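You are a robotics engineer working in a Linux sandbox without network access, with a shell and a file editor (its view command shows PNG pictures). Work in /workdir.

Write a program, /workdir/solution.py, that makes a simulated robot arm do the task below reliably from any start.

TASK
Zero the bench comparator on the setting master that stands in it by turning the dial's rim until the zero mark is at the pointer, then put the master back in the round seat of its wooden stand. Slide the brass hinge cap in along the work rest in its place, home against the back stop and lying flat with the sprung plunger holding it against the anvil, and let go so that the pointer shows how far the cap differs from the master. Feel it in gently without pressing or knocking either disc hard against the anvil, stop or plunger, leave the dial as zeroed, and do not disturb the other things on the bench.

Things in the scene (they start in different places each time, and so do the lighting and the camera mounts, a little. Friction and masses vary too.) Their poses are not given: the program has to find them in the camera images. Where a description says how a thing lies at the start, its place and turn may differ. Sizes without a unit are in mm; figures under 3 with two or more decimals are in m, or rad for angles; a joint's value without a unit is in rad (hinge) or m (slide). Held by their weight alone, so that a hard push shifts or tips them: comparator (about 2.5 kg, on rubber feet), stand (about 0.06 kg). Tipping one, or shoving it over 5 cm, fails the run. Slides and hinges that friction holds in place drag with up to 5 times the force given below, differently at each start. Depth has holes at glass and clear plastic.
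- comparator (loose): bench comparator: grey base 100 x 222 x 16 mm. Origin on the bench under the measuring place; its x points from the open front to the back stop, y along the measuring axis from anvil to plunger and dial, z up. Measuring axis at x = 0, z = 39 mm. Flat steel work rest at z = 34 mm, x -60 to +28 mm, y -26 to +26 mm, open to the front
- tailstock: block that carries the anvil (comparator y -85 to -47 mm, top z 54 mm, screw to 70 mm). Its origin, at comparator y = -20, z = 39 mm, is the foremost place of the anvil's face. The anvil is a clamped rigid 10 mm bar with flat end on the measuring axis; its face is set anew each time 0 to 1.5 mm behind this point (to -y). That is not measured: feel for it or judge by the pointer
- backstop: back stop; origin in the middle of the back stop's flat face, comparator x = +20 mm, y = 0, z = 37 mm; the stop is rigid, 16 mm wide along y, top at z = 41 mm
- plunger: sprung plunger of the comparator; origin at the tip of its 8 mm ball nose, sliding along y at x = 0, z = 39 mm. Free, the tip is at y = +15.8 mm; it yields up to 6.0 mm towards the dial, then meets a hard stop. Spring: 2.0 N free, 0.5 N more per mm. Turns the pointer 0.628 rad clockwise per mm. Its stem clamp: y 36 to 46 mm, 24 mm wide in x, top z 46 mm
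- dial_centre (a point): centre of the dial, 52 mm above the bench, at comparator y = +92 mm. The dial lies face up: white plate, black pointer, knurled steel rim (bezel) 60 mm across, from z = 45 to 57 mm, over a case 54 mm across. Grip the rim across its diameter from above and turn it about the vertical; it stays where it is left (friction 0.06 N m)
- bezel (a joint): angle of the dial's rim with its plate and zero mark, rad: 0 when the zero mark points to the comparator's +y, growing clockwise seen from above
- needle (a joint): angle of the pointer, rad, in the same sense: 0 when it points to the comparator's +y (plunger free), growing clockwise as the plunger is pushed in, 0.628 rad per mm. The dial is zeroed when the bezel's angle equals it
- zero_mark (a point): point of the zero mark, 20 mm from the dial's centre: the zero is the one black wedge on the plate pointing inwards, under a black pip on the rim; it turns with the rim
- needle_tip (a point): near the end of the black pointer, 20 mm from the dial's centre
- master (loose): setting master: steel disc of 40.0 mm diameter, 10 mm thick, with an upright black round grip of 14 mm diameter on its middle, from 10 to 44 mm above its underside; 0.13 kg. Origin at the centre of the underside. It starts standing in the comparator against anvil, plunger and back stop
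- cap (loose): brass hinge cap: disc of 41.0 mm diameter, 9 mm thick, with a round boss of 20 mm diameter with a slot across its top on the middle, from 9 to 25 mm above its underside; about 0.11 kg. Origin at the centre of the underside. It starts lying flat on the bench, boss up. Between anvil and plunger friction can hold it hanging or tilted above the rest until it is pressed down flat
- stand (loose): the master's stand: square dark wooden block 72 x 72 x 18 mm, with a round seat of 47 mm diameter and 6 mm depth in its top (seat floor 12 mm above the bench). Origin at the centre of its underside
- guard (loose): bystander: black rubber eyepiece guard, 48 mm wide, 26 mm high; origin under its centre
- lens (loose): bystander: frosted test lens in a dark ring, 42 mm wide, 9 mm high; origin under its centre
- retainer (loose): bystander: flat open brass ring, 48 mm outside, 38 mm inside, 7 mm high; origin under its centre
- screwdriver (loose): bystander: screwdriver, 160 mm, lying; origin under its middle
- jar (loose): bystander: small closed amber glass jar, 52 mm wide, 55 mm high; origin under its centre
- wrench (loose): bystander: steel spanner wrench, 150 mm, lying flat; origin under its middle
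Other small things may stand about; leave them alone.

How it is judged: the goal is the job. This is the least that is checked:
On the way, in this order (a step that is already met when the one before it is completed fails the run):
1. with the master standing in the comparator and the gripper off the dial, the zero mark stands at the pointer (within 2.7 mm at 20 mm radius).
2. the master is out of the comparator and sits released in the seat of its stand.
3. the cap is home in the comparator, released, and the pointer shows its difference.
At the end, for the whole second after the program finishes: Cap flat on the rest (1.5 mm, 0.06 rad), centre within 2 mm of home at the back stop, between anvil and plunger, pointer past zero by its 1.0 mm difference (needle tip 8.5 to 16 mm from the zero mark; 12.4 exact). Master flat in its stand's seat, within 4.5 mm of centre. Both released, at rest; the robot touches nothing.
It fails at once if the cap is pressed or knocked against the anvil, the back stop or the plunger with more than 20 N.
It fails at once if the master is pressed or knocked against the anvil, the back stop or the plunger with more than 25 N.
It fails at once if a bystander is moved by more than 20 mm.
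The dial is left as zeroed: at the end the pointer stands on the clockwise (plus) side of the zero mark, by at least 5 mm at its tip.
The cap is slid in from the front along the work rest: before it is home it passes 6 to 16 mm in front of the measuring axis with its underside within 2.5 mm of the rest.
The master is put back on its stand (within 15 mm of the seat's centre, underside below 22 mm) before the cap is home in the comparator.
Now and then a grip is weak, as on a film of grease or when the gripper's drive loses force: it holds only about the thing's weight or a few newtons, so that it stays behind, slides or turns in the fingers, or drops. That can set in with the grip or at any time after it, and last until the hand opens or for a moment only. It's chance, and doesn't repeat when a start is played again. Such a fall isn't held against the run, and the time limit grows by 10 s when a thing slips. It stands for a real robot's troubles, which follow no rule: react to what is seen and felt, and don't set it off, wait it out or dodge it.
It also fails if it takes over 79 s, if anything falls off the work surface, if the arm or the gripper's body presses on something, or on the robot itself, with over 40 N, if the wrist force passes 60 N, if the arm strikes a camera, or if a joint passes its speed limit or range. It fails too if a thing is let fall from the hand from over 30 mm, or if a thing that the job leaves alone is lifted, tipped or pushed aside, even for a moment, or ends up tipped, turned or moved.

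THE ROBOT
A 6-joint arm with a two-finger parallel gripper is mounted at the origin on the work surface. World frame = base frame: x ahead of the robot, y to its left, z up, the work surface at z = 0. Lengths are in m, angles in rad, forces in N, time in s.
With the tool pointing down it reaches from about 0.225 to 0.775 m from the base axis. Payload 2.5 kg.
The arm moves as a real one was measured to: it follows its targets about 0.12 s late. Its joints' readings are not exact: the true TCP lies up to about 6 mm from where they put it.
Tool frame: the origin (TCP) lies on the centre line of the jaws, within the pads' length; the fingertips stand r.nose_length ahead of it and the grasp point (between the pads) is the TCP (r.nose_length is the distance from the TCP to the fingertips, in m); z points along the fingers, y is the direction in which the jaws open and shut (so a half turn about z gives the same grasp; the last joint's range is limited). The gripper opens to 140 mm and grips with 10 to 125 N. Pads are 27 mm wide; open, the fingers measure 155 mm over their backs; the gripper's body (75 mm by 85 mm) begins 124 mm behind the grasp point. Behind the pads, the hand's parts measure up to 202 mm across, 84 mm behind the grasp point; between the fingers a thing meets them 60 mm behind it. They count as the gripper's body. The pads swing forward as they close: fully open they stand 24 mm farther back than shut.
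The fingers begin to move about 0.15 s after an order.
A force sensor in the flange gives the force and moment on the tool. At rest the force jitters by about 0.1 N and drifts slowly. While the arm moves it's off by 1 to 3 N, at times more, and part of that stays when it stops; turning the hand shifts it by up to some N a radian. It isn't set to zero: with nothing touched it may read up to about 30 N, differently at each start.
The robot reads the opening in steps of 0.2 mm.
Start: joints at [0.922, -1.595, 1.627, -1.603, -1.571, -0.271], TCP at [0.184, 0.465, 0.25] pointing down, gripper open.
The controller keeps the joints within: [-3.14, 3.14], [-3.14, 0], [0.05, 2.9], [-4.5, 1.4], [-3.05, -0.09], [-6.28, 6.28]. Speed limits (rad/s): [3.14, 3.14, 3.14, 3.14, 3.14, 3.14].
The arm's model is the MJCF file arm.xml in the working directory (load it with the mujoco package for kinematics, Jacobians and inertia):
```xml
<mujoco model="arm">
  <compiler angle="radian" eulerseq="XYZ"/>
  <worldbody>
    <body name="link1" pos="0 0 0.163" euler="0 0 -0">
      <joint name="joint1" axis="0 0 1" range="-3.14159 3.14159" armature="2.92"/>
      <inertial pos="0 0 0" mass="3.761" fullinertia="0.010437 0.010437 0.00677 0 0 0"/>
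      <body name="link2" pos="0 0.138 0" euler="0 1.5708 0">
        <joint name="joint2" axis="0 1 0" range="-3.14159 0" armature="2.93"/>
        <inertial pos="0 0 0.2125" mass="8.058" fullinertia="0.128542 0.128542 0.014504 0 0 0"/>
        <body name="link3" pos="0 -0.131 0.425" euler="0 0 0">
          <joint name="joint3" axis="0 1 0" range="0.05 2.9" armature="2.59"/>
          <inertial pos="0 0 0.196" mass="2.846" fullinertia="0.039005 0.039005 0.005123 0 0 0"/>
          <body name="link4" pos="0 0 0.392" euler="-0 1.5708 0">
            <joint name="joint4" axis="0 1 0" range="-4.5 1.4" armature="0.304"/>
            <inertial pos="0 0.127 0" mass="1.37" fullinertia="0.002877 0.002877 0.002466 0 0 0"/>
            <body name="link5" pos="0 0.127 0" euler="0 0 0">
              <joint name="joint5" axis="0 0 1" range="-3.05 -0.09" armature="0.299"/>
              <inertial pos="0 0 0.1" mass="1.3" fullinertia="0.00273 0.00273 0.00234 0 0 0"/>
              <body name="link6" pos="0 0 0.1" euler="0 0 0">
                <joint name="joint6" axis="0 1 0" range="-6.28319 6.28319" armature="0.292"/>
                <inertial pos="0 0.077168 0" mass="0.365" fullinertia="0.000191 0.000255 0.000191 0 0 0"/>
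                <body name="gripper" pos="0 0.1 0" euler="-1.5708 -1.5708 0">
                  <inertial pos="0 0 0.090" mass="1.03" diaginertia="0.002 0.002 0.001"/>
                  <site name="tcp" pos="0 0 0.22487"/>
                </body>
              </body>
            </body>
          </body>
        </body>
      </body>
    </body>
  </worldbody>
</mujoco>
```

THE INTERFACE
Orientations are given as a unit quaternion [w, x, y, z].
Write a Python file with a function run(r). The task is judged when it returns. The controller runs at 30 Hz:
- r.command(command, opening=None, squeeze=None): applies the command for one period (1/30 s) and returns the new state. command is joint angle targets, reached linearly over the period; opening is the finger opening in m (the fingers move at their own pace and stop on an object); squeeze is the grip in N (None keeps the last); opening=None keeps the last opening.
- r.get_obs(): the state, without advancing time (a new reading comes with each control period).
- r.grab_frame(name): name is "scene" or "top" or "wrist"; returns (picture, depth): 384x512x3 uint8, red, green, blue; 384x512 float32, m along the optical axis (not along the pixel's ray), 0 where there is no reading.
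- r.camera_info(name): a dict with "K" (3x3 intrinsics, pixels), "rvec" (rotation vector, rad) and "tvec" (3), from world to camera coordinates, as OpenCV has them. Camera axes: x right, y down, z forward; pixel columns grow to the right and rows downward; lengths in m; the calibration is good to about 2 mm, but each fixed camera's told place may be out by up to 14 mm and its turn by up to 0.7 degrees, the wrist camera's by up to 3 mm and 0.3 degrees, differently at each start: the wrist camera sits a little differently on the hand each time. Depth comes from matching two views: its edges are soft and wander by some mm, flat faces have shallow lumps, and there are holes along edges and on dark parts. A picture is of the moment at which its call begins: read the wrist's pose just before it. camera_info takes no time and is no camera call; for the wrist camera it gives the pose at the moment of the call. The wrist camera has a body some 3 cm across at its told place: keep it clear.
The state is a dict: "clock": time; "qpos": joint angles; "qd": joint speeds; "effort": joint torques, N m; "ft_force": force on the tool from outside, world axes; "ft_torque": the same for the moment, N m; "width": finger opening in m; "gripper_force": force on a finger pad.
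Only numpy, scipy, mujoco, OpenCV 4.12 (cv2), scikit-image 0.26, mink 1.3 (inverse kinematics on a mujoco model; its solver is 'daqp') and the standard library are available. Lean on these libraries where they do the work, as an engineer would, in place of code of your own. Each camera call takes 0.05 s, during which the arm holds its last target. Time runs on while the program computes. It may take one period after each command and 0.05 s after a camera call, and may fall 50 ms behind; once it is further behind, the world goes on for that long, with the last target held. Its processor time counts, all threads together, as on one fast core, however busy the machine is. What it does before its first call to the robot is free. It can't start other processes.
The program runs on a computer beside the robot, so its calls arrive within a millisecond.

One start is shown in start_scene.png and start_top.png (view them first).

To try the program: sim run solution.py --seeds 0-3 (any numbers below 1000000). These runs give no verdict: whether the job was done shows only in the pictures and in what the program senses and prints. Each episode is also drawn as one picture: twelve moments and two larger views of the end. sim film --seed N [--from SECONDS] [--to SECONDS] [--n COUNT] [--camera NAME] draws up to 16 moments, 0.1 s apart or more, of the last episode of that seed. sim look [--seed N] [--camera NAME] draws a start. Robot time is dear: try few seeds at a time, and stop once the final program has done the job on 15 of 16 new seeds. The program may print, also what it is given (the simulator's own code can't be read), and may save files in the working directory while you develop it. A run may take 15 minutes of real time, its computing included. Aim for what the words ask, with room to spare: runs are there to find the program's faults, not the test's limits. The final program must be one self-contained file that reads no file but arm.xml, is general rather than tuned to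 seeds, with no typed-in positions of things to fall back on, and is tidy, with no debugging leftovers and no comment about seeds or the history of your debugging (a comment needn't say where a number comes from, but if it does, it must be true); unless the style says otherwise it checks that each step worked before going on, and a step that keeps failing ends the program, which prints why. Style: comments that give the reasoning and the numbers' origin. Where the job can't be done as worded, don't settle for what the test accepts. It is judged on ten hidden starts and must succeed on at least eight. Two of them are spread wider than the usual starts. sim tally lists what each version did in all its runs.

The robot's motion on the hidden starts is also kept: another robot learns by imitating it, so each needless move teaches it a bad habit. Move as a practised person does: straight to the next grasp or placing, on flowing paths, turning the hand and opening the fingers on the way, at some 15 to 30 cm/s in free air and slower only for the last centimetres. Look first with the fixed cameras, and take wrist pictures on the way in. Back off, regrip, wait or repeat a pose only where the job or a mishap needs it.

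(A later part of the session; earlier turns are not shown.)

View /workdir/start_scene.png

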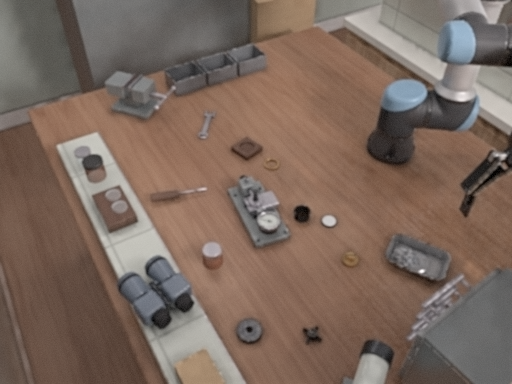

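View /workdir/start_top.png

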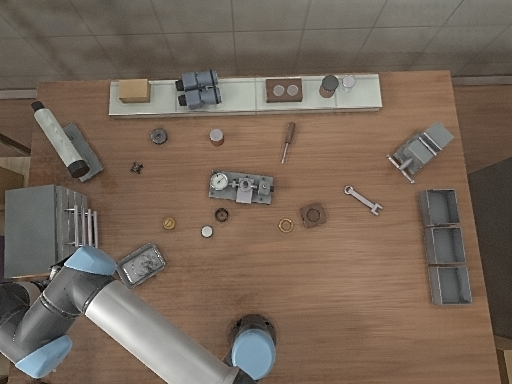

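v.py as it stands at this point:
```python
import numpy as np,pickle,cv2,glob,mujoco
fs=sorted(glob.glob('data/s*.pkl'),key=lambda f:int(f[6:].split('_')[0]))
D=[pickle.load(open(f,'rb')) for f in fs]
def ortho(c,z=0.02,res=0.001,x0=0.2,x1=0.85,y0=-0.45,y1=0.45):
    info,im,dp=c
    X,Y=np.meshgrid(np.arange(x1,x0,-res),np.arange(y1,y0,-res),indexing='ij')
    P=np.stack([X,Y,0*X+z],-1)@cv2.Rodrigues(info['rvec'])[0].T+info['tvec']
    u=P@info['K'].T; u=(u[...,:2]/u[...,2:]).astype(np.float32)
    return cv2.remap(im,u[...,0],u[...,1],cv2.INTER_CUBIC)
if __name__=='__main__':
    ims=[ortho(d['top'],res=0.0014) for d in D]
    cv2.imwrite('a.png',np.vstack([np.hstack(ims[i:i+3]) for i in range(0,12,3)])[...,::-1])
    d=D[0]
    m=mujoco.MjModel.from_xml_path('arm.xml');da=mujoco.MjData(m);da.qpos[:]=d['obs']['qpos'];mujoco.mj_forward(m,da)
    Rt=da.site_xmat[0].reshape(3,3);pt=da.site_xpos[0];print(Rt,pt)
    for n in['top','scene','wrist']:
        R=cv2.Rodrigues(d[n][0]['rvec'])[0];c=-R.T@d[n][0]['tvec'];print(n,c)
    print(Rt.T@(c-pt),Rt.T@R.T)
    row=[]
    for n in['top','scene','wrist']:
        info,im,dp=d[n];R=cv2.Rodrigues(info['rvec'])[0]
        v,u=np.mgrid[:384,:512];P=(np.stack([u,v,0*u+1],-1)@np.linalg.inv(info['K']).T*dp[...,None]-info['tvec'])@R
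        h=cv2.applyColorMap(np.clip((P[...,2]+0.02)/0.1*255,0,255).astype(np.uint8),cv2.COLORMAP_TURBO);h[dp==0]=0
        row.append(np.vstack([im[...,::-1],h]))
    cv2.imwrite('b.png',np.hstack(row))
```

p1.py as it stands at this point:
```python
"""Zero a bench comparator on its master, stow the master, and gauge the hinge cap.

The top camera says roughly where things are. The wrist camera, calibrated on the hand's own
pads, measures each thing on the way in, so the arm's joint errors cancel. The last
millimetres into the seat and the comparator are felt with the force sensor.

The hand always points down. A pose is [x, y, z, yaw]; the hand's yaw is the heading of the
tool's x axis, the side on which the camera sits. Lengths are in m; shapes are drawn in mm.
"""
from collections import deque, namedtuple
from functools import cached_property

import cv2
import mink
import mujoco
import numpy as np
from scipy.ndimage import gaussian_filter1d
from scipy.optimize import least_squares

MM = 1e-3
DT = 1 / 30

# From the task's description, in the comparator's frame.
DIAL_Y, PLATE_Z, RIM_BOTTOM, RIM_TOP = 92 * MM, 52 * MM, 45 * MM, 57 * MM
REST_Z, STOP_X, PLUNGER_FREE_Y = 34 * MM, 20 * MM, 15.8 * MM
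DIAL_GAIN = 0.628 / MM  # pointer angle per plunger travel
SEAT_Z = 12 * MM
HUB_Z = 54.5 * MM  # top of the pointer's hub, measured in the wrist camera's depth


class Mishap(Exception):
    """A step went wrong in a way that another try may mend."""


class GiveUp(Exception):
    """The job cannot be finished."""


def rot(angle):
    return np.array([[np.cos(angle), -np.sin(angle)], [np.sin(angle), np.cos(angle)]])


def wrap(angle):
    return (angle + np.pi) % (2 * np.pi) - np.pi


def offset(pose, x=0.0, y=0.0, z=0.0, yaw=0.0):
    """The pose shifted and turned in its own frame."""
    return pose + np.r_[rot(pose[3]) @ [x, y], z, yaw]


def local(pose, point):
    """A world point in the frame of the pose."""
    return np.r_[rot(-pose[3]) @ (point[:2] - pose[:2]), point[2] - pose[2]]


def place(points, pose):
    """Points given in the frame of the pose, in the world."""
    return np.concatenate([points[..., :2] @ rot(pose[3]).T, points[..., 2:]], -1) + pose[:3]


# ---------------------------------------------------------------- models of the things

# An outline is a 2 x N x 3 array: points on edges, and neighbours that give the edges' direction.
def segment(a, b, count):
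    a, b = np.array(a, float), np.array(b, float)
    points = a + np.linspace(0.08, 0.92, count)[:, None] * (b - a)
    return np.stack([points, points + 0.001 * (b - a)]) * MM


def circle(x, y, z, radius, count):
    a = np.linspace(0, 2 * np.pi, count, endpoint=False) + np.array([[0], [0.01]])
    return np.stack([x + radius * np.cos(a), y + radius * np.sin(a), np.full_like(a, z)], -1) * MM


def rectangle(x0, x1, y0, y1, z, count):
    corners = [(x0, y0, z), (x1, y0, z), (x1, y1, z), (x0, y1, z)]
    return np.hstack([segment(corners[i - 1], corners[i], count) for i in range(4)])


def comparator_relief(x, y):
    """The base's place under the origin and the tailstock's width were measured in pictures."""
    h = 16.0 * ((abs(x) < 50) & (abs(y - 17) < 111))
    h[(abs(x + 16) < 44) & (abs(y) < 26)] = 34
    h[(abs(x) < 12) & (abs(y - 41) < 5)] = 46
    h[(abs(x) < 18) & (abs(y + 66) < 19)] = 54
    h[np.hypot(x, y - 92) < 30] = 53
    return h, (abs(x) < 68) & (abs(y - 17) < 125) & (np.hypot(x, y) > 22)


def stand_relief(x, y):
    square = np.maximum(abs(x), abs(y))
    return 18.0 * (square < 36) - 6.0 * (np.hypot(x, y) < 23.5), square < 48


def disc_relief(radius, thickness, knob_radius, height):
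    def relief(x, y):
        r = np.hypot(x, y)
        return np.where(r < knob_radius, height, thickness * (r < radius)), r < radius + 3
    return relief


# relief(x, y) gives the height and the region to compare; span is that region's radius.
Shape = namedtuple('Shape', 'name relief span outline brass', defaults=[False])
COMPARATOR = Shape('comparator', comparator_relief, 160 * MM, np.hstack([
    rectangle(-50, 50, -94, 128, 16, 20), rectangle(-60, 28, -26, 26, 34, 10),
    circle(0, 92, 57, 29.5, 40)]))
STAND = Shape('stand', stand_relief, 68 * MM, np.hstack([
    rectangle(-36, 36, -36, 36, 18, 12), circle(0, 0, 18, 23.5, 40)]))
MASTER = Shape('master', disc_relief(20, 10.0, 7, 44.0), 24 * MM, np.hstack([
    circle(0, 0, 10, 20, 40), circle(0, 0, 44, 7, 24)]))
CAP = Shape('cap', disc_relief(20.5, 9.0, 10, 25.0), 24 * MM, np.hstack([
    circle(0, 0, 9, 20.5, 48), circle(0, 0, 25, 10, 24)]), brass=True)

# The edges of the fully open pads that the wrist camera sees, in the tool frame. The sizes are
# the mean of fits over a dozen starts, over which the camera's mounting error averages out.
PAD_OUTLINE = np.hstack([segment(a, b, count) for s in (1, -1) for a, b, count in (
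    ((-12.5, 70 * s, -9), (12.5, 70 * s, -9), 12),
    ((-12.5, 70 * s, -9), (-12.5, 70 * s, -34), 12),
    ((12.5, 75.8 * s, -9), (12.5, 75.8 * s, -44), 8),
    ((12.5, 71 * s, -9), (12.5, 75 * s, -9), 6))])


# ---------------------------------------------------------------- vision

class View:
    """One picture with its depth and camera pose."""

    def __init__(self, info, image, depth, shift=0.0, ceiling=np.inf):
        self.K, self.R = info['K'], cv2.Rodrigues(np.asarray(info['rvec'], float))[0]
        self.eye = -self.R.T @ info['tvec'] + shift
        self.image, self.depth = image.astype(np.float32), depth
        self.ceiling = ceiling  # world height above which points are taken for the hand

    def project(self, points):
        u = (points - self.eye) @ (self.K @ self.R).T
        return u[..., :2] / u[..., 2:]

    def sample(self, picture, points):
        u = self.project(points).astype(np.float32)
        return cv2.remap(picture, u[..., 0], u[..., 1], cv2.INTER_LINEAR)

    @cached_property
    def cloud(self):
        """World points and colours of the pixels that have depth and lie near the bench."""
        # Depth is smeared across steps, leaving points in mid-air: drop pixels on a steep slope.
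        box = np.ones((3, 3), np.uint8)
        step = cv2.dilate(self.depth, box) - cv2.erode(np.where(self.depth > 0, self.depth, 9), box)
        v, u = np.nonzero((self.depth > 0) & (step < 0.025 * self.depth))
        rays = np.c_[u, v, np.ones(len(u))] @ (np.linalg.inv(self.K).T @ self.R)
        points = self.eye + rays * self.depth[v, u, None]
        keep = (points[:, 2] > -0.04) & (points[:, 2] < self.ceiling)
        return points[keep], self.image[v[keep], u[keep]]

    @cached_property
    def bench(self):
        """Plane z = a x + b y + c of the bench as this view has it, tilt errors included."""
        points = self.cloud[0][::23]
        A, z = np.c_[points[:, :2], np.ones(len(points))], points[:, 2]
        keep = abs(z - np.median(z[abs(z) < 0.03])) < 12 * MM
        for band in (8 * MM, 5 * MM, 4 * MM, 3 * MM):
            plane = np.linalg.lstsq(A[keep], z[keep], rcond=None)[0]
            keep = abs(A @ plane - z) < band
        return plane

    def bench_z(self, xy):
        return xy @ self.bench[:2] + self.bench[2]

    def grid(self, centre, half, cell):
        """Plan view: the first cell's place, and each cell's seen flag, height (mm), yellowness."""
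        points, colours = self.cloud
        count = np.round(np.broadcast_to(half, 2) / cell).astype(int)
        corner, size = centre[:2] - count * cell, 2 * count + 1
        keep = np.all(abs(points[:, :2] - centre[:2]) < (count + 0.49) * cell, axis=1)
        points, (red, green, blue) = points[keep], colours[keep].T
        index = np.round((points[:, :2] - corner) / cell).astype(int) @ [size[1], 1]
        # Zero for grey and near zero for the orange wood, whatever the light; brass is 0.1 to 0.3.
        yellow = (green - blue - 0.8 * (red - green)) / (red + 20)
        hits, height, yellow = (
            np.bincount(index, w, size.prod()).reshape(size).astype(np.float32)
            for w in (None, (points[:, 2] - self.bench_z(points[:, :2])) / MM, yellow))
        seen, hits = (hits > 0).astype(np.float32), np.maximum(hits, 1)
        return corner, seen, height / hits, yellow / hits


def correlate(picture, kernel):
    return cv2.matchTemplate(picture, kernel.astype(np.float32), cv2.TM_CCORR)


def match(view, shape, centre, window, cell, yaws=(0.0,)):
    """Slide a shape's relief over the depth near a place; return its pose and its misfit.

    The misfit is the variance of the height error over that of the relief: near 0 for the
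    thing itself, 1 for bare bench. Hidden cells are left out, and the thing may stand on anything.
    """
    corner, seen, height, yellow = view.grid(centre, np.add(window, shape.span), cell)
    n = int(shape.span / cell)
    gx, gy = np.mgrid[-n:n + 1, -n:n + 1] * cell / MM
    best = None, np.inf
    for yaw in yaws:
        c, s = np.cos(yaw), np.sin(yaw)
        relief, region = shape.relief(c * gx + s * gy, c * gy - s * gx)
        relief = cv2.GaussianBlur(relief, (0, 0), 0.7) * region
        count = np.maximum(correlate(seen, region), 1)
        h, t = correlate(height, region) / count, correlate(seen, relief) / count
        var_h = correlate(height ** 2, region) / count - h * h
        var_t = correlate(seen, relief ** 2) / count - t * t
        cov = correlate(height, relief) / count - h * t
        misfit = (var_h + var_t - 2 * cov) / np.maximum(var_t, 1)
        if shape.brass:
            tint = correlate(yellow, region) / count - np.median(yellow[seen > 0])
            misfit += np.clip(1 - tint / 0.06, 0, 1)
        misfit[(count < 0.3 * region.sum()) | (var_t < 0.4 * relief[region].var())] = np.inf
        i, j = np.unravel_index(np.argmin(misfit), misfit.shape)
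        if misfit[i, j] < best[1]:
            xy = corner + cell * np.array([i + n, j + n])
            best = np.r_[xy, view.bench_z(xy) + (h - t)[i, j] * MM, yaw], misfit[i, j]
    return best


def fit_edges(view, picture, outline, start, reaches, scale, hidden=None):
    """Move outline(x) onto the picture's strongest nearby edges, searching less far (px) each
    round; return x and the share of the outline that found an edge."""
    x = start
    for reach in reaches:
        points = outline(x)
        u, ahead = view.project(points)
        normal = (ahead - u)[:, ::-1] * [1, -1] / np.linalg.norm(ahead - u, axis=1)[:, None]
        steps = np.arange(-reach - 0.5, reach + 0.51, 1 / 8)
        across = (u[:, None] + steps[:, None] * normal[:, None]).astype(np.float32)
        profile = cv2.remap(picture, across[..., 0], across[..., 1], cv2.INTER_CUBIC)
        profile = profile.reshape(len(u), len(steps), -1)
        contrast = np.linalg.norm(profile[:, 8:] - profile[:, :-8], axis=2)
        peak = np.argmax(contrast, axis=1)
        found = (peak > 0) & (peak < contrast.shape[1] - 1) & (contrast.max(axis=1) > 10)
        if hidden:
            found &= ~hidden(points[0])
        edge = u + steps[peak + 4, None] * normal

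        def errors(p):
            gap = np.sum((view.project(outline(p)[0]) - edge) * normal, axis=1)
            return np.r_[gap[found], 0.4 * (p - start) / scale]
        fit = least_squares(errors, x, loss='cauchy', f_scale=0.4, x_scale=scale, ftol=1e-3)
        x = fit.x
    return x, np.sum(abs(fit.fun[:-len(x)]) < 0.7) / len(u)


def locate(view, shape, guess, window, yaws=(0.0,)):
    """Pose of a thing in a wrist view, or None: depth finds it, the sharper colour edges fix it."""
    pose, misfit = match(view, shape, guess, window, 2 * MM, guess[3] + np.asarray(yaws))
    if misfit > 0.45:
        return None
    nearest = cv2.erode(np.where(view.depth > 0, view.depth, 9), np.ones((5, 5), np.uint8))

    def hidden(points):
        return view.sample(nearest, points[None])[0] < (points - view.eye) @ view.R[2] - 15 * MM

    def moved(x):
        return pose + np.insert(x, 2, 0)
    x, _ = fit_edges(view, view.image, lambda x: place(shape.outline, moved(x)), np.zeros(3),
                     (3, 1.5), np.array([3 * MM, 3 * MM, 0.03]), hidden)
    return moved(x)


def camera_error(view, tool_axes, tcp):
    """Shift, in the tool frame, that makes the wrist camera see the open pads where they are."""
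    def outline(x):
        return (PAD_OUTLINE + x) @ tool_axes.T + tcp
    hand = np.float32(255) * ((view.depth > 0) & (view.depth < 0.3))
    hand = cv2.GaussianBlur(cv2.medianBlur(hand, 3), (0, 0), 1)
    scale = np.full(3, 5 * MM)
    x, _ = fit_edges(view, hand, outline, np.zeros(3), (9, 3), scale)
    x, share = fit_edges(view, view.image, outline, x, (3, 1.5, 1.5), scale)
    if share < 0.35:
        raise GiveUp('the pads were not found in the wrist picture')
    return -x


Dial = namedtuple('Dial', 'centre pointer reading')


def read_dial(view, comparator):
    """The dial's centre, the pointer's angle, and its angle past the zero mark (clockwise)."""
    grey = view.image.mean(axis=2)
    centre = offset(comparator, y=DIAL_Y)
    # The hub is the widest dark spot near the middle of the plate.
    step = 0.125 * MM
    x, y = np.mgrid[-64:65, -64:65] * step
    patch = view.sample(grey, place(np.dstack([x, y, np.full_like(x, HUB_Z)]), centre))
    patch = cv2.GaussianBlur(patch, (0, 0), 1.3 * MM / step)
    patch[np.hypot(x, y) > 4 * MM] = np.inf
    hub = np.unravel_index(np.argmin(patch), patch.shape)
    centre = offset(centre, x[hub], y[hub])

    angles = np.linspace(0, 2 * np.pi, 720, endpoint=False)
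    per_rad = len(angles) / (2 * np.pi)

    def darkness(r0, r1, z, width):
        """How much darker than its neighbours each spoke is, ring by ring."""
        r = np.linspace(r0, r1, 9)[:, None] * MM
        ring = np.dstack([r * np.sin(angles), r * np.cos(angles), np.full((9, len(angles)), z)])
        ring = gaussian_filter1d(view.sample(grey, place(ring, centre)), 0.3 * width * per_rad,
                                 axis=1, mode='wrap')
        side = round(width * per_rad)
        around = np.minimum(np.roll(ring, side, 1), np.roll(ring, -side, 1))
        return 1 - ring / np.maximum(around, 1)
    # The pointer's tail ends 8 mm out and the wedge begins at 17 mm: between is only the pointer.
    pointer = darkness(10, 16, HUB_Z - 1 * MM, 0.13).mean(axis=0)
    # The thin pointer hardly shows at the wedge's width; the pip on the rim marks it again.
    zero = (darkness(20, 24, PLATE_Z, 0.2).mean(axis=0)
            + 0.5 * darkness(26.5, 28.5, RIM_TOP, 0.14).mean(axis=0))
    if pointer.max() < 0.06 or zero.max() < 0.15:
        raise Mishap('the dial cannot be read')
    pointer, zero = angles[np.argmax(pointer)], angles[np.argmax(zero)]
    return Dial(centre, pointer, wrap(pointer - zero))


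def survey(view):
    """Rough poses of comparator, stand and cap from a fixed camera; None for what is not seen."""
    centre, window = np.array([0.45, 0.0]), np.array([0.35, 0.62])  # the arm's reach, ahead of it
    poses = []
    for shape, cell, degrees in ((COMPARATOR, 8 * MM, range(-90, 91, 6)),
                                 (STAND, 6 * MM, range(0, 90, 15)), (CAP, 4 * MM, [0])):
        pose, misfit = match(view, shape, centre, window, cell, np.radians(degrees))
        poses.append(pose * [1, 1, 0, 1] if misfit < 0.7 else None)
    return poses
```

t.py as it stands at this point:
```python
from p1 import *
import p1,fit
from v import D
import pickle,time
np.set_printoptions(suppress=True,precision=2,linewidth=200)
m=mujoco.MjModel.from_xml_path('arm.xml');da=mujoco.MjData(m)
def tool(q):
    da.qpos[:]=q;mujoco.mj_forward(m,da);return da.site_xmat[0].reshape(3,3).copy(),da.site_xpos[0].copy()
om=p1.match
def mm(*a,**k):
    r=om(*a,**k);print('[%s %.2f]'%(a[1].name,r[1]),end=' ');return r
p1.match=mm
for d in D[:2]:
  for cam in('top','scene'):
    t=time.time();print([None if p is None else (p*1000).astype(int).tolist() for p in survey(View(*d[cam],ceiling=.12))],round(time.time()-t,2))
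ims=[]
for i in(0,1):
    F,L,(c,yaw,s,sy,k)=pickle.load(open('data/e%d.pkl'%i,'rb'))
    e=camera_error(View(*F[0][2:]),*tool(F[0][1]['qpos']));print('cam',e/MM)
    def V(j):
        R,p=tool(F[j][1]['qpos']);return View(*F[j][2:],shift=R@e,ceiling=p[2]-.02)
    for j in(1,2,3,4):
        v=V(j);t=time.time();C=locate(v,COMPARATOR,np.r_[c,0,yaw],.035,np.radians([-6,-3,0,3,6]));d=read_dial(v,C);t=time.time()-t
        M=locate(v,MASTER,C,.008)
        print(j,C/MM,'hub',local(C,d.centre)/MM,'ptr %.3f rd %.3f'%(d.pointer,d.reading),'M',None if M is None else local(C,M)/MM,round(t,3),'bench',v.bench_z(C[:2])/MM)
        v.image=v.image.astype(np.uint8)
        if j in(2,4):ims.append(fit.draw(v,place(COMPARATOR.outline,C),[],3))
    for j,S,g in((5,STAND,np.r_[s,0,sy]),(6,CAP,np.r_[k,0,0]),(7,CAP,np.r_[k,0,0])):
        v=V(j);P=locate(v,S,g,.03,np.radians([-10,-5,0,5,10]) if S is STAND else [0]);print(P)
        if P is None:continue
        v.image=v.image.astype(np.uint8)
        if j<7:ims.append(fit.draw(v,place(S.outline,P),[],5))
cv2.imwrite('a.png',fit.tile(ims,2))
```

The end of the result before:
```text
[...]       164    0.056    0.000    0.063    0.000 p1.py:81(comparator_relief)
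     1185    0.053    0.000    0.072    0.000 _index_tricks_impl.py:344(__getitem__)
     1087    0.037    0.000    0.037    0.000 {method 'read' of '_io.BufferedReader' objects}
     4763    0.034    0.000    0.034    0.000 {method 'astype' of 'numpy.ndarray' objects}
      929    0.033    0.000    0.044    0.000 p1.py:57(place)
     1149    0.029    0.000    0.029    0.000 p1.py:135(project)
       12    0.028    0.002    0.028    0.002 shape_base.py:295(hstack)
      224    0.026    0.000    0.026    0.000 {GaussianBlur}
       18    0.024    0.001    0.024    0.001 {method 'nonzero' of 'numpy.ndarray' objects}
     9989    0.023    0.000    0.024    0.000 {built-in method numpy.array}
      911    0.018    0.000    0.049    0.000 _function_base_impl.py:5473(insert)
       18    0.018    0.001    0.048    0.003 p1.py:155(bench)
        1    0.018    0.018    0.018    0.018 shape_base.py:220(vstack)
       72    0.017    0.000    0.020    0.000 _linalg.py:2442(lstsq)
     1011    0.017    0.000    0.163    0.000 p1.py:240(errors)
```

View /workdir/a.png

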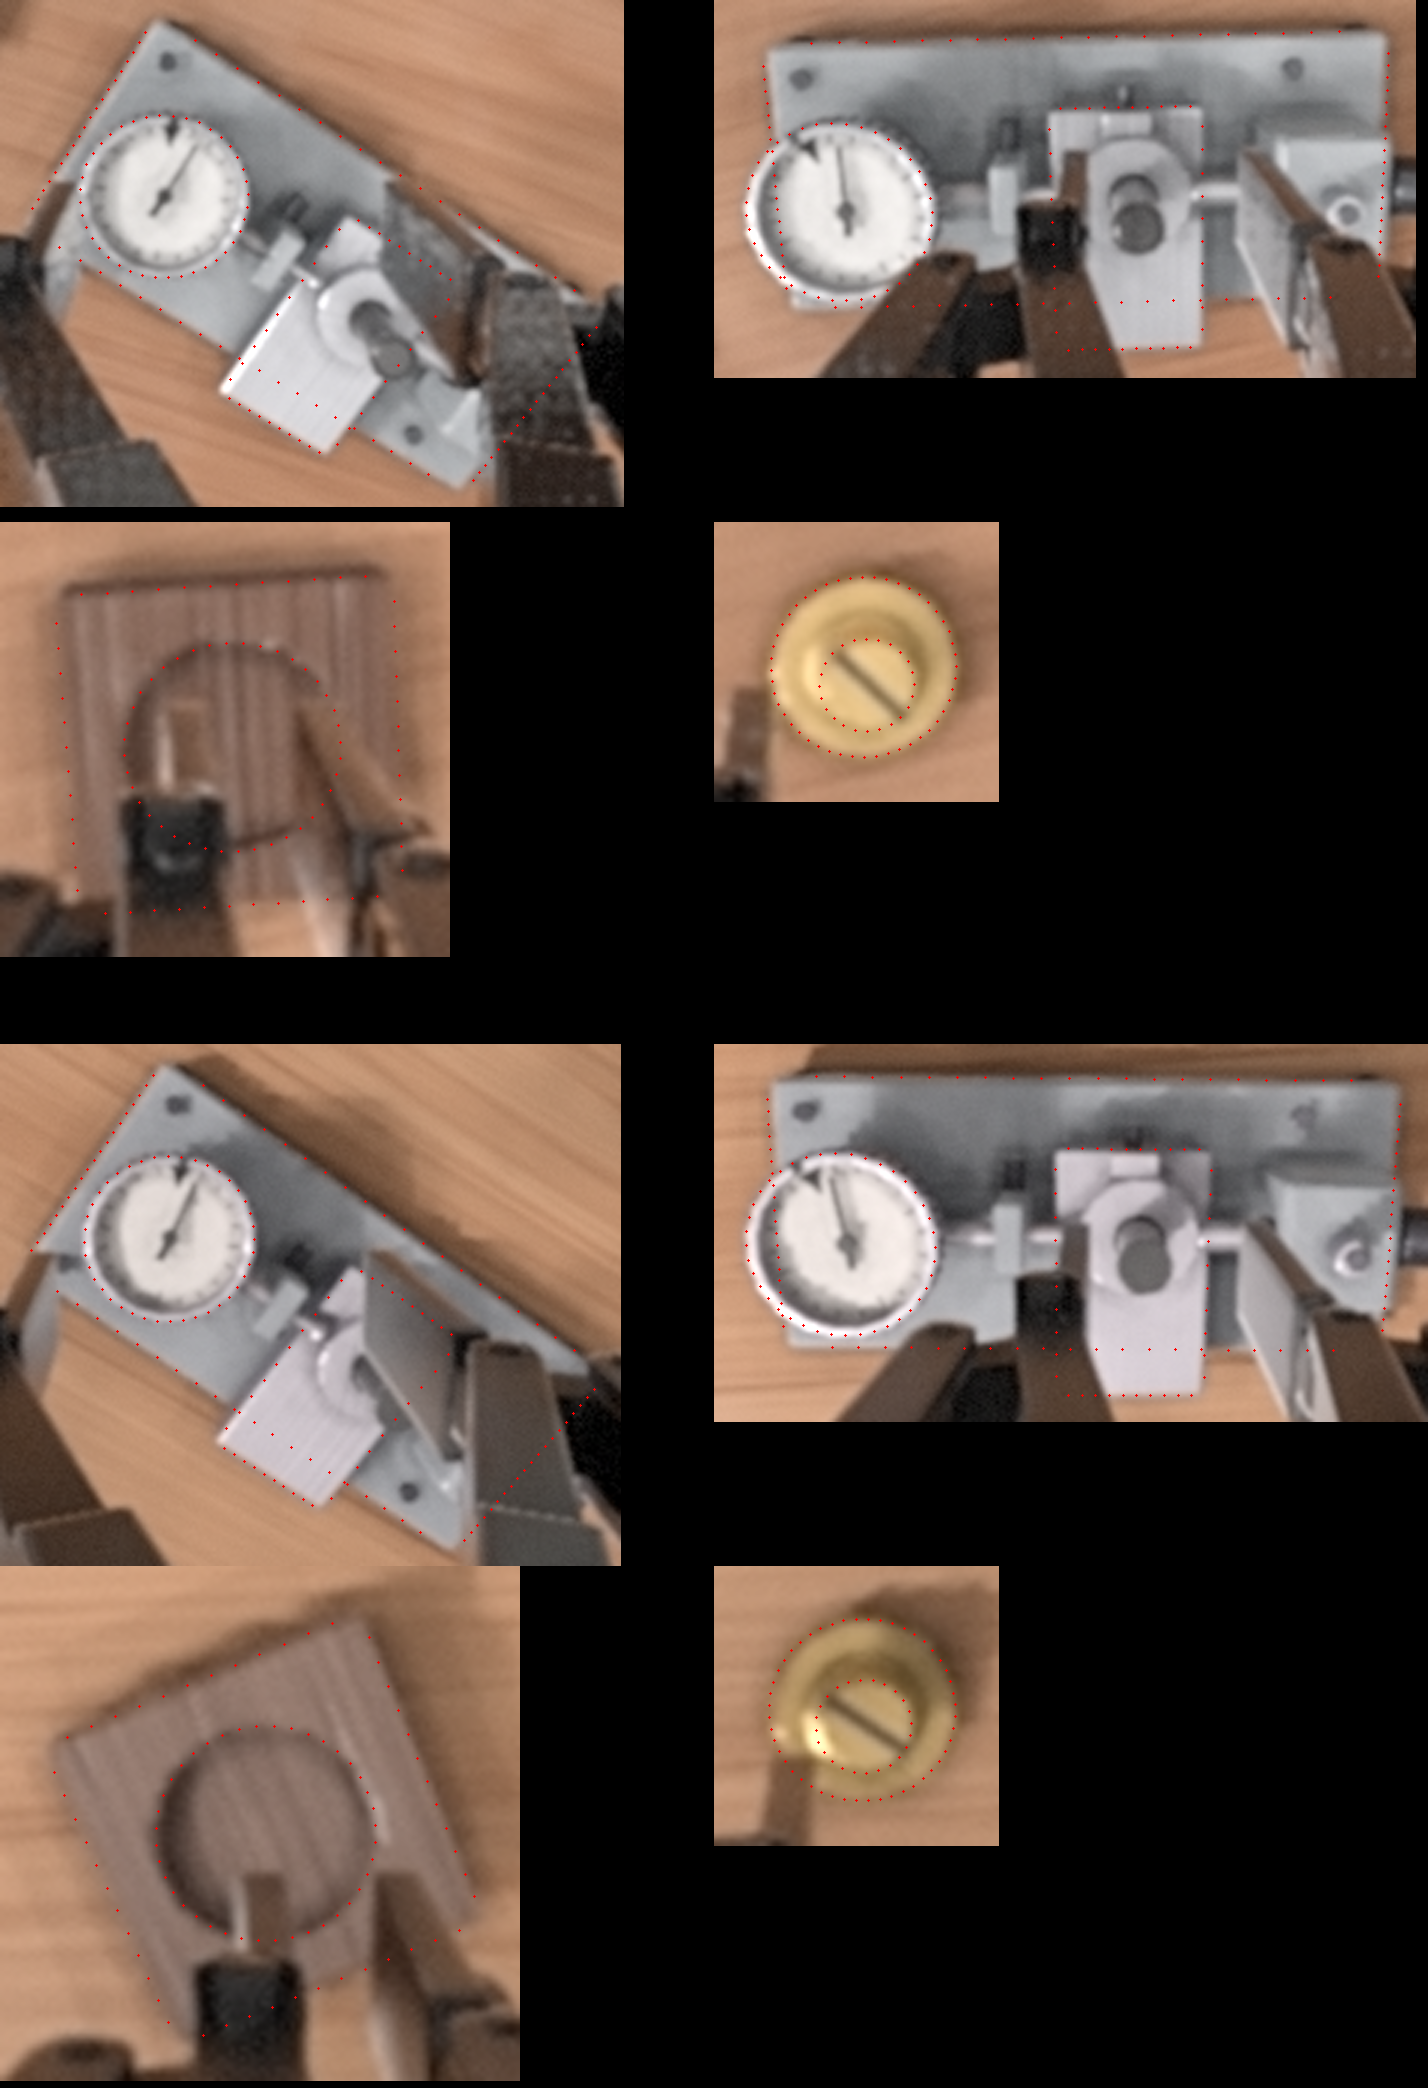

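```bash
cd /workdir; cat base.py > ex.py; cat >> ex.py <<'E'
import pickle,os
def run(r):
    a=Arm(r);F=[]
    def snap(n):
        o=r.get_obs();F.append((n,o,r.camera_info('wrist'))+tuple(r.grab_frame('wrist')))
    info=r.camera_info('top');c,yaw,s,sy,k,e=coarse(told(info,*r.grab_frame('top')))
    snap('start')
    a.go([*c,.14,yaw],2.0);a.wait(2.2);snap('c')
    for x,y,z,w in[(-.05,.1,.11,0),(-.05,0,.11,0),(-.05,-.1,.11,0),(-.12,0,.11,0),(-.05,0,.2,0),(-.03,0,.12,.8),(-.03,0,.12,-.8),(0,0,.12,-1.6)]:
        a.go([*(c+rot(yaw)@[x,y]),z,yaw+w],.9 if w>=0 else 1.3);a.wait(1.2 if w>=0 else 1.6);snap('p')
    pickle.dump((F,np.array(a.log),(c,yaw,s,sy,k)),open('data/e%d.pkl'%len([f for f in os.listdir('data') if f[0]=='e']),'wb'))
E
sim run ex.py --seeds 1; sim run ex.py --seeds 3
cat > cal.py <<'E'
from p1 import *
import pickle,sys
from scipy.spatial.transform import Rotation as Ro
np.set_printoptions(suppress=True,precision=3,linewidth=200)
m=mujoco.MjModel.from_xml_path('arm.xml');da=mujoco.MjData(m)
def tool(q):
    da.qpos[:]=q;mujoco.mj_forward(m,da);return da.site_xmat[0].reshape(3,3).copy(),da.site_xpos[0].copy()
for e in(2,3):
    F,L,(c,yaw,s,sy,k)=pickle.load(open('data/e%d.pkl'%e,'rb'))
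    print('pad',camera_error(View(*F[0][2:]),*tool(F[0][1]['qpos']))/MM)
    F=F[1:];V=[View(*f[2:]) for f in F]
    # bench texture matched in rectified views
    res=.001;gx,gy=np.mgrid[-300:300,-350:350]*res;G=np.dstack([gx+c[0],gy+c[1],0*gx])
    O=[];Ms=[]
    for v in V:
        g=v.image.mean(2);o=v.sample(g,G);O.append(o-cv2.GaussianBlur(o,(0,0),6))
        d=cv2.medianBlur(v.depth,5);z=v.sample(d,G);Ms.append(cv2.erode((abs(z-(G-v.eye)@v.R[2])<.009).astype(np.uint8),np.ones((37,37)),borderValue=0))
    obs=[]
    for i in range(len(V)):
      for j in range(i):
        ok=Ms[i]&Ms[j]
        for a in range(30,570,14):
          for b in range(30,670,14):
            if not ok[a,b]:continue
            R=cv2.matchTemplate(O[j][a-24:a+25,b-24:b+25],O[i][a-14:a+15,b-14:b+15],cv2.TM_CCOEFF_NORMED)
            p,q=np.unravel_index(R.argmax(),R.shape)
            if R.max()<.75 or not(0<p<20 and 0<q<20):continue
            H=-np.array([[R[p+1,q]+R[p-1,q]-2*R[p,q],(R[p+1,q+1]+R[p-1,q-1]-R[p+1,q-1]-R[p-1,q+1])/4],[0,R[p,q+1]+R[p,q-1]-2*R[p,q]]]);H[1,0]=H[0,1]
            w,U=np.linalg.eigh(H)
            if w[0]<=.002:continue
            dd=np.linalg.solve(H,[(R[p+1,q]-R[p-1,q])/2,(R[p,q+1]-R[p,q-1])/2])
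            P=G[a,b];Q=P+np.r_[np.array([p,q])+dd-10,0]*res
            W=(U*np.sqrt(w/w[1])).T
            obs.append(np.r_[i,j,V[i].project(P),V[j].project(Q),W.ravel()])
    obs=np.array(obs);I,J=obs[:,0].astype(int),obs[:,1].astype(int);print(len(obs))
    K=V[0].K;Rs=np.array([v.R for v in V]);Es=np.array([v.eye for v in V])
    def back(x,I,u):
        n=(u-K[:2,2]-x[1:3])/(K[0,0]*(1+x[0]));n=n*(1-x[3]*np.sum(n*n,1,keepdims=True))
        ray=np.c_[n,np.ones(len(n))]@Ro.from_rotvec(x[4:7]).as_matrix().T
        ray=np.einsum('ni,nij->nj',ray,Rs[I]);E=Es[I]+np.einsum('i,nij->nj',np.r_[x[7:9],0]*MM,Rs[I])
        N=np.r_[-x[9:11],1];t=(x[11]*MM-(E-np.r_[c,0])@N)/(ray@N)
        return (E+t[:,None]*ray)[:,:2]
    def f(x):return np.einsum('nij,nj->ni',obs[:,6:].reshape(-1,2,2),back(x,I,obs[:,2:4])-back(x,J,obs[:,4:6])).ravel()/MM
    print('raw',np.median(abs(f(np.zeros(12)))))
    for free in([4,5,6,7,8,9,10,11],[3,4,5,6,7,8,9,10,11],[0,3,4,5,6,7,8,9,10,11],list(range(12))):
        def g(y):x=np.zeros(12);x[free]=y;return f(x)
        r=least_squares(g,np.zeros(len(free)),loss='cauchy',f_scale=.3,x_scale='jac');x=np.zeros(12);x[free]=r.x;print(x,np.median(abs(r.fun)).round(3))
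E
python cal.py
```

```text
seed 1: ran (15.04 s, 0.59 s of it while the program computed)
  peaks (forces smoothed over 0.04 s; joint_speed as a share of its limit): {'wrist_N': 1.08, 'joint_speed': 0.71}
seed 1 drawn, picture: /workdir/pics/film_15_1.png
1 run
seed 3: ran (15.02 s, 0.57 s of it while the program computed)
  peaks (forces smoothed over 0.04 s; joint_speed as a share of its limit): {'wrist_N': 1.07, 'joint_speed': 0.71}
seed 3 drawn, picture: /workdir/pics/film_16_3.png
1 run
pad [-0.374  2.478  0.682]
5385
raw 0.6055217197260003
[ 0.     0.     0.     0.     0.004  0.01  -0.022 -1.397  0.928 -0.008  0.004 -0.607] 0.162
[ 0.     0.     0.    -0.     0.004  0.01  -0.022 -1.396  0.93  -0.008  0.004 -0.598] 0.162
[-0.002  0.     0.    -0.     0.004  0.01  -0.022 -1.308  1.013 -0.009  0.004  0.083] 0.162
[-0.002 -0.015  0.129 -0.     0.003  0.01  -0.022 -1.286  1.021 -0.009  0.004  0.039] 0.162
pad [-1.099  0.154  1.13 ]
6074
raw 0.520631800481401
[ 0.     0.     0.     0.     0.002  0.009 -0.028 -2.898  2.069 -0.009  0.005  2.181] 0.278
[ 0.     0.     0.     0.001  0.002  0.009 -0.028 -2.94   2.06  -0.009  0.005  2.088] 0.278
[ 0.003  0.     0.     0.001  0.002  0.01  -0.028 -3.     1.993 -0.009  0.005  1.167] 0.275
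[ 0.003 -1.088  0.113  0.     0.002  0.009 -0.028 -4.032  1.904 -0.009  0.005  1.042] 0.274
```

```bash
cd /workdir; cat >> cal.py <<'E'
    F0=pickle.load(open('data/e%d.pkl'%e,'rb'))[0][0];v=View(*F0[2:]);Rt,p=tool(F0[1]['qpos']);ce=camera_error(v,Rt,p)
    free=[4,5,6,7,8,9,10,11];r=least_squares(g,np.zeros(len(free)),loss='cauchy',f_scale=.3,x_scale='jac');x=np.zeros(12);x[free]=r.x
    pc=v.R@(p-Rt@ce-v.eye);pw=v.eye+v.R.T@(Ro.from_rotvec(x[4:7]).apply(pc)+np.r_[x[7:9],0]*MM)
    print('true tcp in told tool frame',Rt.T@(pw-p)/MM,'rot in tool',Rt.T@v.R.T@x[4:7])
    for f_,w in zip(F,V):
        w.ceiling=.08;Rt,p=tool(f_[1]['qpos']);print(w.bench[:2]@Rt[:2,:2],w.bench_z(p[:2])/MM)
E
python cal.py | grep -v '^\[.*\] 0\.[12]..$'; cat > t.py <<'E'
from p1 import *
from v import D
from scipy.spatial.transform import Rotation as Ro
np.set_printoptions(suppress=True,precision=3,linewidth=200)
m=mujoco.MjModel.from_xml_path('arm.xml');da=mujoco.MjData(m)
def tool(q):
    da.qpos[:]=q;mujoco.mj_forward(m,da);return da.site_xmat[0].reshape(3,3).copy(),da.site_xpos[0].copy()
for d in D:
    v=View(*d['wrist'],ceiling=.1);R,p=tool(d['obs']['qpos']);e=-camera_error(v,R,p)
    x,q=fit_edges(v,v.image,lambda x:(PAD_OUTLINE@Ro.from_rotvec([0,0,x[3]]).as_matrix().T+x[:3])@R.T+p,np.r_[e,0],(2,1.5),np.array([.005,.005,.005,.05]))
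    print(x/MM,round(q,2),v.bench[:2]@R[:2,:2],v.bench_z(p[:2])/MM)
E
python t.py
```

```text
pad [-0.374  2.478  0.682]
5385
raw 0.6055217197260003
true tcp in told tool frame [ 0.573 -1.224 -0.704] rot in tool [-0.005  0.004 -0.024]
[-0.008 -0.01 ] -0.4488748886798651
[-0.009 -0.009] -0.385666493513917
[-0.008 -0.01 ] -0.3964561360180951
[-0.006 -0.011] -0.40594472135099463
[-0.007 -0.01 ] -0.31762037082027056
[-0.007 -0.01 ] -0.4255205202422182
[ 0.001 -0.011] -0.38493028943380536
[-0.012 -0.003] -0.3810892267989098
[-0.011  0.006] -0.39912430775373337
pad [-1.099  0.154  1.13 ]
6074
raw 0.520631800481401
true tcp in told tool frame [ 0.002 -0.423 -1.464] rot in tool [-0.004  0.002 -0.029]
[-0.007 -0.012] 0.8795464206064977
[-0.009 -0.011] 0.9516300725974565
[-0.007 -0.012] 0.9501548179141556
[-0.004 -0.013] 0.9164147222317987
[-0.005 -0.013] 1.0174150147532353
[-0.006 -0.012] 0.9888786017851793
[ 0.002 -0.013] 0.9102515647657419
[-0.013 -0.006] 0.9049121640576779
[-0.012  0.004] 0.8737419043080932
[ 0.321 -2.427 -0.751  1.34 ] 0.99 [-0.008 -0.01 ] -0.38985283241256896
[-0.632  0.574 -0.373 -2.893] 0.86 [-0.007 -0.013] 1.7448020176240326
[ 1.114 -0.163 -1.231 -1.343] 1.0 [-0.008 -0.011] 0.8825413871903567
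[ 1.866 -0.096  2.443 -1.778] 1.0 [-0.008 -0.01 ] -3.250308546564167
[3.28  0.617 0.583 3.019] 0.95 [-0.006 -0.009] -2.5846679792911322
[-0.981  0.454  0.353  4.049] 0.96 [-0.006 -0.007] -1.8207788430706615
[ 1.02   0.997 -2.676  0.973] 0.84 [-0.008 -0.01 ] 2.1803400739402004
[ 0.747 -0.812 -0.662 -1.891] 0.97 [-0.01  -0.008] 1.1890542123544519
[ 0.232 -0.89  -0.508  5.247] 0.91 [-0.007 -0.007] 0.4365891816072551
[ 1.233  1.191 -0.666  0.595] 0.95 [-0.003 -0.008] 0.774984544675549
[-1.169  1.169  0.874  3.409] 0.89 [-0.007 -0.005] -1.3700055498367565
[-0.404 -2.235  1.808 -2.144] 0.96 [-0.006 -0.011] -3.61292655646262
```

```bash
cd /workdir; python - <<'E'
s=open('p1.py').read()
a=s.index('class View:');b=s.index('    def grid(')
s=s[:a]+'''class View:
    """One picture with its depth, its camera turned about a pivot so that the bench is level.

    shift and roll correct the told camera pose first; points above the ceiling are left out.
    """

    def __init__(self, info, image, depth, ceiling, pivot=None, shift=0.0, roll=0.0, stride=1):
        self.K, self.image, self.depth = info['K'], image.astype(np.float32), depth
        R = Rotation.from_rotvec(np.array(info['rvec'])).as_matrix()
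        eye = shift - R.T @ info['tvec']
        pivot = eye if pivot is None else pivot
        # Depth is smeared across steps, leaving points in mid-air: drop pixels on a steep slope.
        box = np.ones((3, 3), np.uint8)
        step = cv2.dilate(depth, box) - cv2.erode(np.where(depth > 0, depth, 9), box)
        good = (depth > 0) & (step < 0.025 * depth)
        v, u = np.multiply(np.nonzero(good[::stride, ::stride]), stride)
        rays = np.c_[u, v, np.ones(len(u))] @ (np.linalg.inv(self.K).T @ R)
        points = eye + rays * depth[v, u, None]
        keep = (points[:, 2] > -0.04) & (points[:, 2] < ceiling)
        points, self.colours = points[keep], self.image[v[keep], u[keep]]

        a, b, c = bench_plane(points[::11])
        turn = (Rotation.from_rotvec([0, 0, roll]) * Rotation.from_rotvec([-b, a, 0])).as_matrix()
        self.R, self.eye = R @ turn.T, pivot + turn @ (eye - pivot)
        self.points = pivot + (points - pivot) @ turn.T
        self.bench_z = a * pivot[0] + b * pivot[1] + c

    def project(self, points):
        u = (points - self.eye) @ (self.K @ self.R).T
        return u[..., :2] / u[..., 2:]

    def sample(self, picture, points):
        u = self.project(points).astype(np.float32)
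        return cv2.remap(picture, u[..., 0], u[..., 1], cv2.INTER_CUBIC)

'''+s[b:]
s=s.replace('class View:','''def bench_plane(points):
    """Plane z = a x + b y + c through the bench, which most of the low points lie on."""
    A, z = np.c_[points[:, :2], np.ones(len(points))], points[:, 2]
    keep = abs(z - np.median(z[abs(z) < 0.03])) < 12 * MM
    for band in (8 * MM, 5 * MM, 4 * MM, 3 * MM):
        plane = np.linalg.lstsq(A[keep], z[keep], rcond=None)[0]
        keep = abs(A @ plane - z) < band
    return plane


class View:''')
s=s.replace("        points, colours = self.cloud\n","").replace("abs(points[:, :2] - centre[:2])","abs(self.points[:, :2] - centre[:2])").replace("points[keep], colours[keep].T","self.points[keep], self.colours[keep].T")
s=s.replace("self.bench_z(points[:, :2])","self.bench_z").replace("view.bench_z(xy)","view.bench_z").replace("from functools import cached_property\n","").replace("import least_squares\n","import least_squares\nfrom scipy.spatial.transform import Rotation\n")
s=s.replace("match(view, shape, guess, window, 2 * MM, guess[3] + np.asarray(yaws))","match(view, shape, guess, window, max(2 * MM, shape.span / 40),\n                         guess[3] + np.asarray(yaws))").replace("(3, 1.5), np.array([3 * MM","(4, 2, 1.5), np.array([3 * MM")
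s=s.replace("view.sample(nearest, points[None])[0] < (points","view.sample(nearest, points[None])[0] < (points")
a=s.index("    pointer = darkness(10, 16");b=s.index("def survey")
s=s[:a]+'''    spokes = darkness(10, 16, HUB_Z, 0.13).mean(axis=0)
    if spokes.max() < 0.06:
        raise Mishap('the pointer cannot be seen')
    pointer = angles[np.argmax(spokes)]

    # A line through tail, hub and pointer sharpens the angle and the centre's place across it.
    frame = offset(centre, yaw=np.pi / 2 - pointer)
    x, y = np.meshgrid(np.r_[-6:-3:0.5, 4:16:0.5] * MM, np.arange(-32, 33) * step, indexing='ij')
    strip = view.sample(grey, place(np.dstack([x, y, np.full_like(x, HUB_Z)]), frame))
    ridge = gaussian_filter1d(strip, 0.6 * MM / step, axis=1, order=2)
    across = y[0, 20 + np.argmax(ridge[:, 20:-20], axis=1)]
    slope, intercept = np.polyfit(x[:, 0], across, 1)
    pointer, centre = pointer - slope, np.r_[offset(frame, y=intercept)[:3], centre[3]]

    # The thin pointer hardly shows at the wedge's width; the pip on the rim marks it again.
    spokes = (darkness(20, 24, PLATE_Z, 0.2).mean(axis=0)
              + 0.5 * darkness(26.5, 28.5, RIM_TOP, 0.14).mean(axis=0))
    if spokes.max() < 0.15:
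        raise Mishap('the zero mark cannot be seen')
    return Dial(centre, pointer, wrap(pointer - angles[np.argmax(spokes)]))


'''+s[b:]
open('p1.py','w').write(s)
E
cat > t.py <<'E'
from p1 import *
import p1,fit
import pickle,time
np.set_printoptions(suppress=True,precision=2,linewidth=200)
m=mujoco.MjModel.from_xml_path('arm.xml');da=mujoco.MjData(m)
def tool(q):
    da.qpos[:]=q;mujoco.mj_forward(m,da);return da.site_xmat[0].reshape(3,3).copy(),da.site_xpos[0].copy()
ims=[]
for i in(0,1,2,3):
    F,L,(c,yaw,s,sy,k)=pickle.load(open('data/e%d.pkl'%i,'rb'))
    R,p=tool(F[0][1]['qpos']);v=View(*F[0][2:],.1,p)
    v.R=cv2.Rodrigues(F[0][2]['rvec'])[0];v.eye=-v.R.T@F[0][2]['tvec']
    e=camera_error(v,R,p);print('cam',e/MM)
    for j in range(1,5 if i<2 else 10):
        R,p=tool(F[j][1]['qpos']);t=time.time();v=View(*F[j][2:],p[2]-.02,p,R@e,.024,2)
        C=locate(v,COMPARATOR,np.r_[c,0,yaw],.035,np.radians([-4,0,4]))
        try:d=read_dial(v,C)
        except Mishap as ex:print(ex);continue
        t=time.time()-t
        M=locate(v,MASTER,C,.008)
        q=v.points-offset(C,y=.092)[:3];r=np.hypot(q[:,0],q[:,1])
        print(j,C/MM,'hub',local(C,d.centre)/MM,'ptr %.3f rd %.3f'%(d.pointer,d.reading),'M',None if M is None else local(C,M)/MM,round(t,3),'bench %.2f'%(v.bench_z/MM),'z',np.array([np.median(q[k,2]) for k in(r<.002,(r>.005)&(r<.02),(r>.026)&(r<.029))])/MM)
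E
export OMP_NUM_THREADS=1 OPENBLAS_NUM_THREADS=1; python t.py
```

```text
cam [ 0.53 -0.59  0.5 ]
1 [ 628.88 -139.72    1.89 -215.95] hub [-0.25 91.86  0.  ] ptr 1.561 rd 0.426 M [-2.42 -0.9  33.96] 0.131 bench 0.78 z [53.54 48.96 52.86]
2 [ 627.93 -141.62    0.58 -233.02] hub [-0.13 91.91  0.  ] ptr 1.552 rd 0.443 M [ 0.44 -1.37 35.37] 0.128 bench 0.69 z [53.96 50.23 55.92]
3 [ 626.85 -141.92    1.82 -243.43] hub [ 0.37 92.39  0.  ] ptr 1.536 rd 0.446 M None 0.126 bench 0.56 z [52.22 48.73 54.41]
4 [ 627.87 -140.98    1.53 -233.36] hub [ 0.12 90.06  0.  ] ptr 1.542 rd 0.460 M [-0.91 -1.42 35.18] 0.125 bench 0.61 z [52.84 49.03 54.19]
cam [-1.21 -1.    2.68]
1 [575.21  42.75  -0.14 -60.84] hub [ 0.16 92.06  0.  ] ptr 1.387 rd 0.252 M [ 0.19  0.24 35.72] 0.125 bench -0.79 z [53.04 49.74 54.45]
2 [575.84  41.94   0.37 -60.5 ] hub [ 0.12 91.81  0.  ] ptr 1.397 rd 0.289 M [-1.33 -2.55 30.89] 0.122 bench -0.80 z [53.76 48.92 54.53]
3 [575.96  41.7    0.42 -62.03] hub [ 0.24 92.19  0.  ] ptr 1.380 rd 0.280 M [-0.86 -0.77 32.67] 0.121 bench -0.83 z [52.87 48.87 54.45]
4 [576.08  42.39  -0.08 -51.6 ] hub [ 0.7  90.78  0.  ] ptr 1.387 rd 0.305 M [-1.24 -1.44 34.16] 0.126 bench -0.82 z [53.3  49.47 54.73]
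cam [-0.37  2.48  0.68]
1 [572.58  86.71   0.24 232.28] hub [-1.1  91.94  0.  ] ptr 1.992 rd 0.832 M [-0.16 -0.34 35.14] 0.121 bench -1.12 z [52.71 48.94 54.17]
2 [572.04  85.53   1.19 230.37] hub [-0.56 94.4   0.  ] ptr 1.992 rd 0.831 M [ 0.61  1.9  33.44] 0.122 bench -1.08 z [51.7  48.05 53.7 ]
3 [571.71  86.7    0.71 229.93] hub [-1.11 92.03  0.  ] ptr 1.997 rd 0.845 M [ 0.24  0.29 33.9 ] 0.123 bench -1.04 z [51.96 48.58 54.67]
4 [571.79  85.91   0.46 230.59] hub [-0.95 91.86  0.  ] ptr 2.001 rd 0.858 M [ 0.42  1.38 34.37] 0.121 bench -1.04 z [52.38 48.77 52.92]
5 [570.69  87.23   0.75 227.1 ] hub [-0.96 91.84  0.  ] ptr 2.001 rd 0.858 M [ 1.09  0.04 33.72] 0.125 bench -0.99 z [52.49 48.47 54.23]
6 [572.26  86.96   0.53 233.53] hub [-0.86 92.04  0.  ] ptr 1.992 rd 0.840 M [ 0.1  -0.09 33.89] 0.122 bench -1.08 z [51.53 48.71 53.42]
7 [572.46  86.81   0.52 231.43] hub [-0.99 92.15  0.  ] ptr 1.996 rd 0.835 M [ 0.    0.02 33.43] 0.122 bench -1.03 z [52.68 48.66 54.74]
the zero mark cannot be seen
9 [572.2   87.15   0.36 231.04] hub [-1.25 91.76  0.  ] ptr 1.996 rd 0.861 M [ 0.38  0.34 34.34] 0.126 bench -1.10 z [51.67 48.84 52.31]
cam [-1.1   0.15  1.13]
1 [418.52   9.6    0.78  44.35] hub [-0.12 90.88  0.  ] ptr 2.190 rd 1.125 M [-0.57 -0.06 35.  ] 0.125 bench -0.23 z [53.33 49.23 54.09]
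2 [417.27  10.02   1.45  40.14] hub [ 0.02 91.58  0.  ] ptr 2.188 rd 1.115 M [-0.02  0.4  33.5 ] 0.127 bench -0.24 z [52.25 48.56 54.33]
3 [417.95   9.82   1.23  42.79] hub [-0.1  90.83  0.  ] ptr 2.191 rd 1.135 M [-0.44  0.15 34.02] 0.123 bench -0.21 z [53.39 48.87 54.69]
4 [418.3    9.72   0.65  41.57] hub [ 0.12 89.61  0.  ] ptr 2.187 rd 1.175 M [ 0.75  0.46 34.94] 0.121 bench -0.23 z [52.99 49.37 53.72]
5 [418.91  10.51   1.55  57.93] hub [-0.14 90.52  0.  ] ptr 2.202 rd 1.129 M [-0.16  0.   34.09] 0.128 bench -0.15 z [52.29 48.54 54.14]
6 [418.53   9.9    1.11  44.33] hub [-0.18 90.97  0.  ] ptr 2.193 rd 1.137 M [-0.35 -0.23 34.39] 0.118 bench -0.11 z [53.35 49.06 53.96]
7 [418.12   9.8    1.41  42.36] hub [-0.17 91.11  0.  ] ptr 2.193 rd 1.137 M [ 0.12  0.25 33.79] 0.122 bench -0.26 z [52.62 48.6  54.38]
the pointer cannot be seen
9 [418.57  10.05   0.57  47.76] hub [-0.14 90.15  0.  ] ptr 2.199 rd 1.152 M [ 0.61 -0.8  34.26] 0.121 bench -0.25 z [52.45 49.55 52.36]
```

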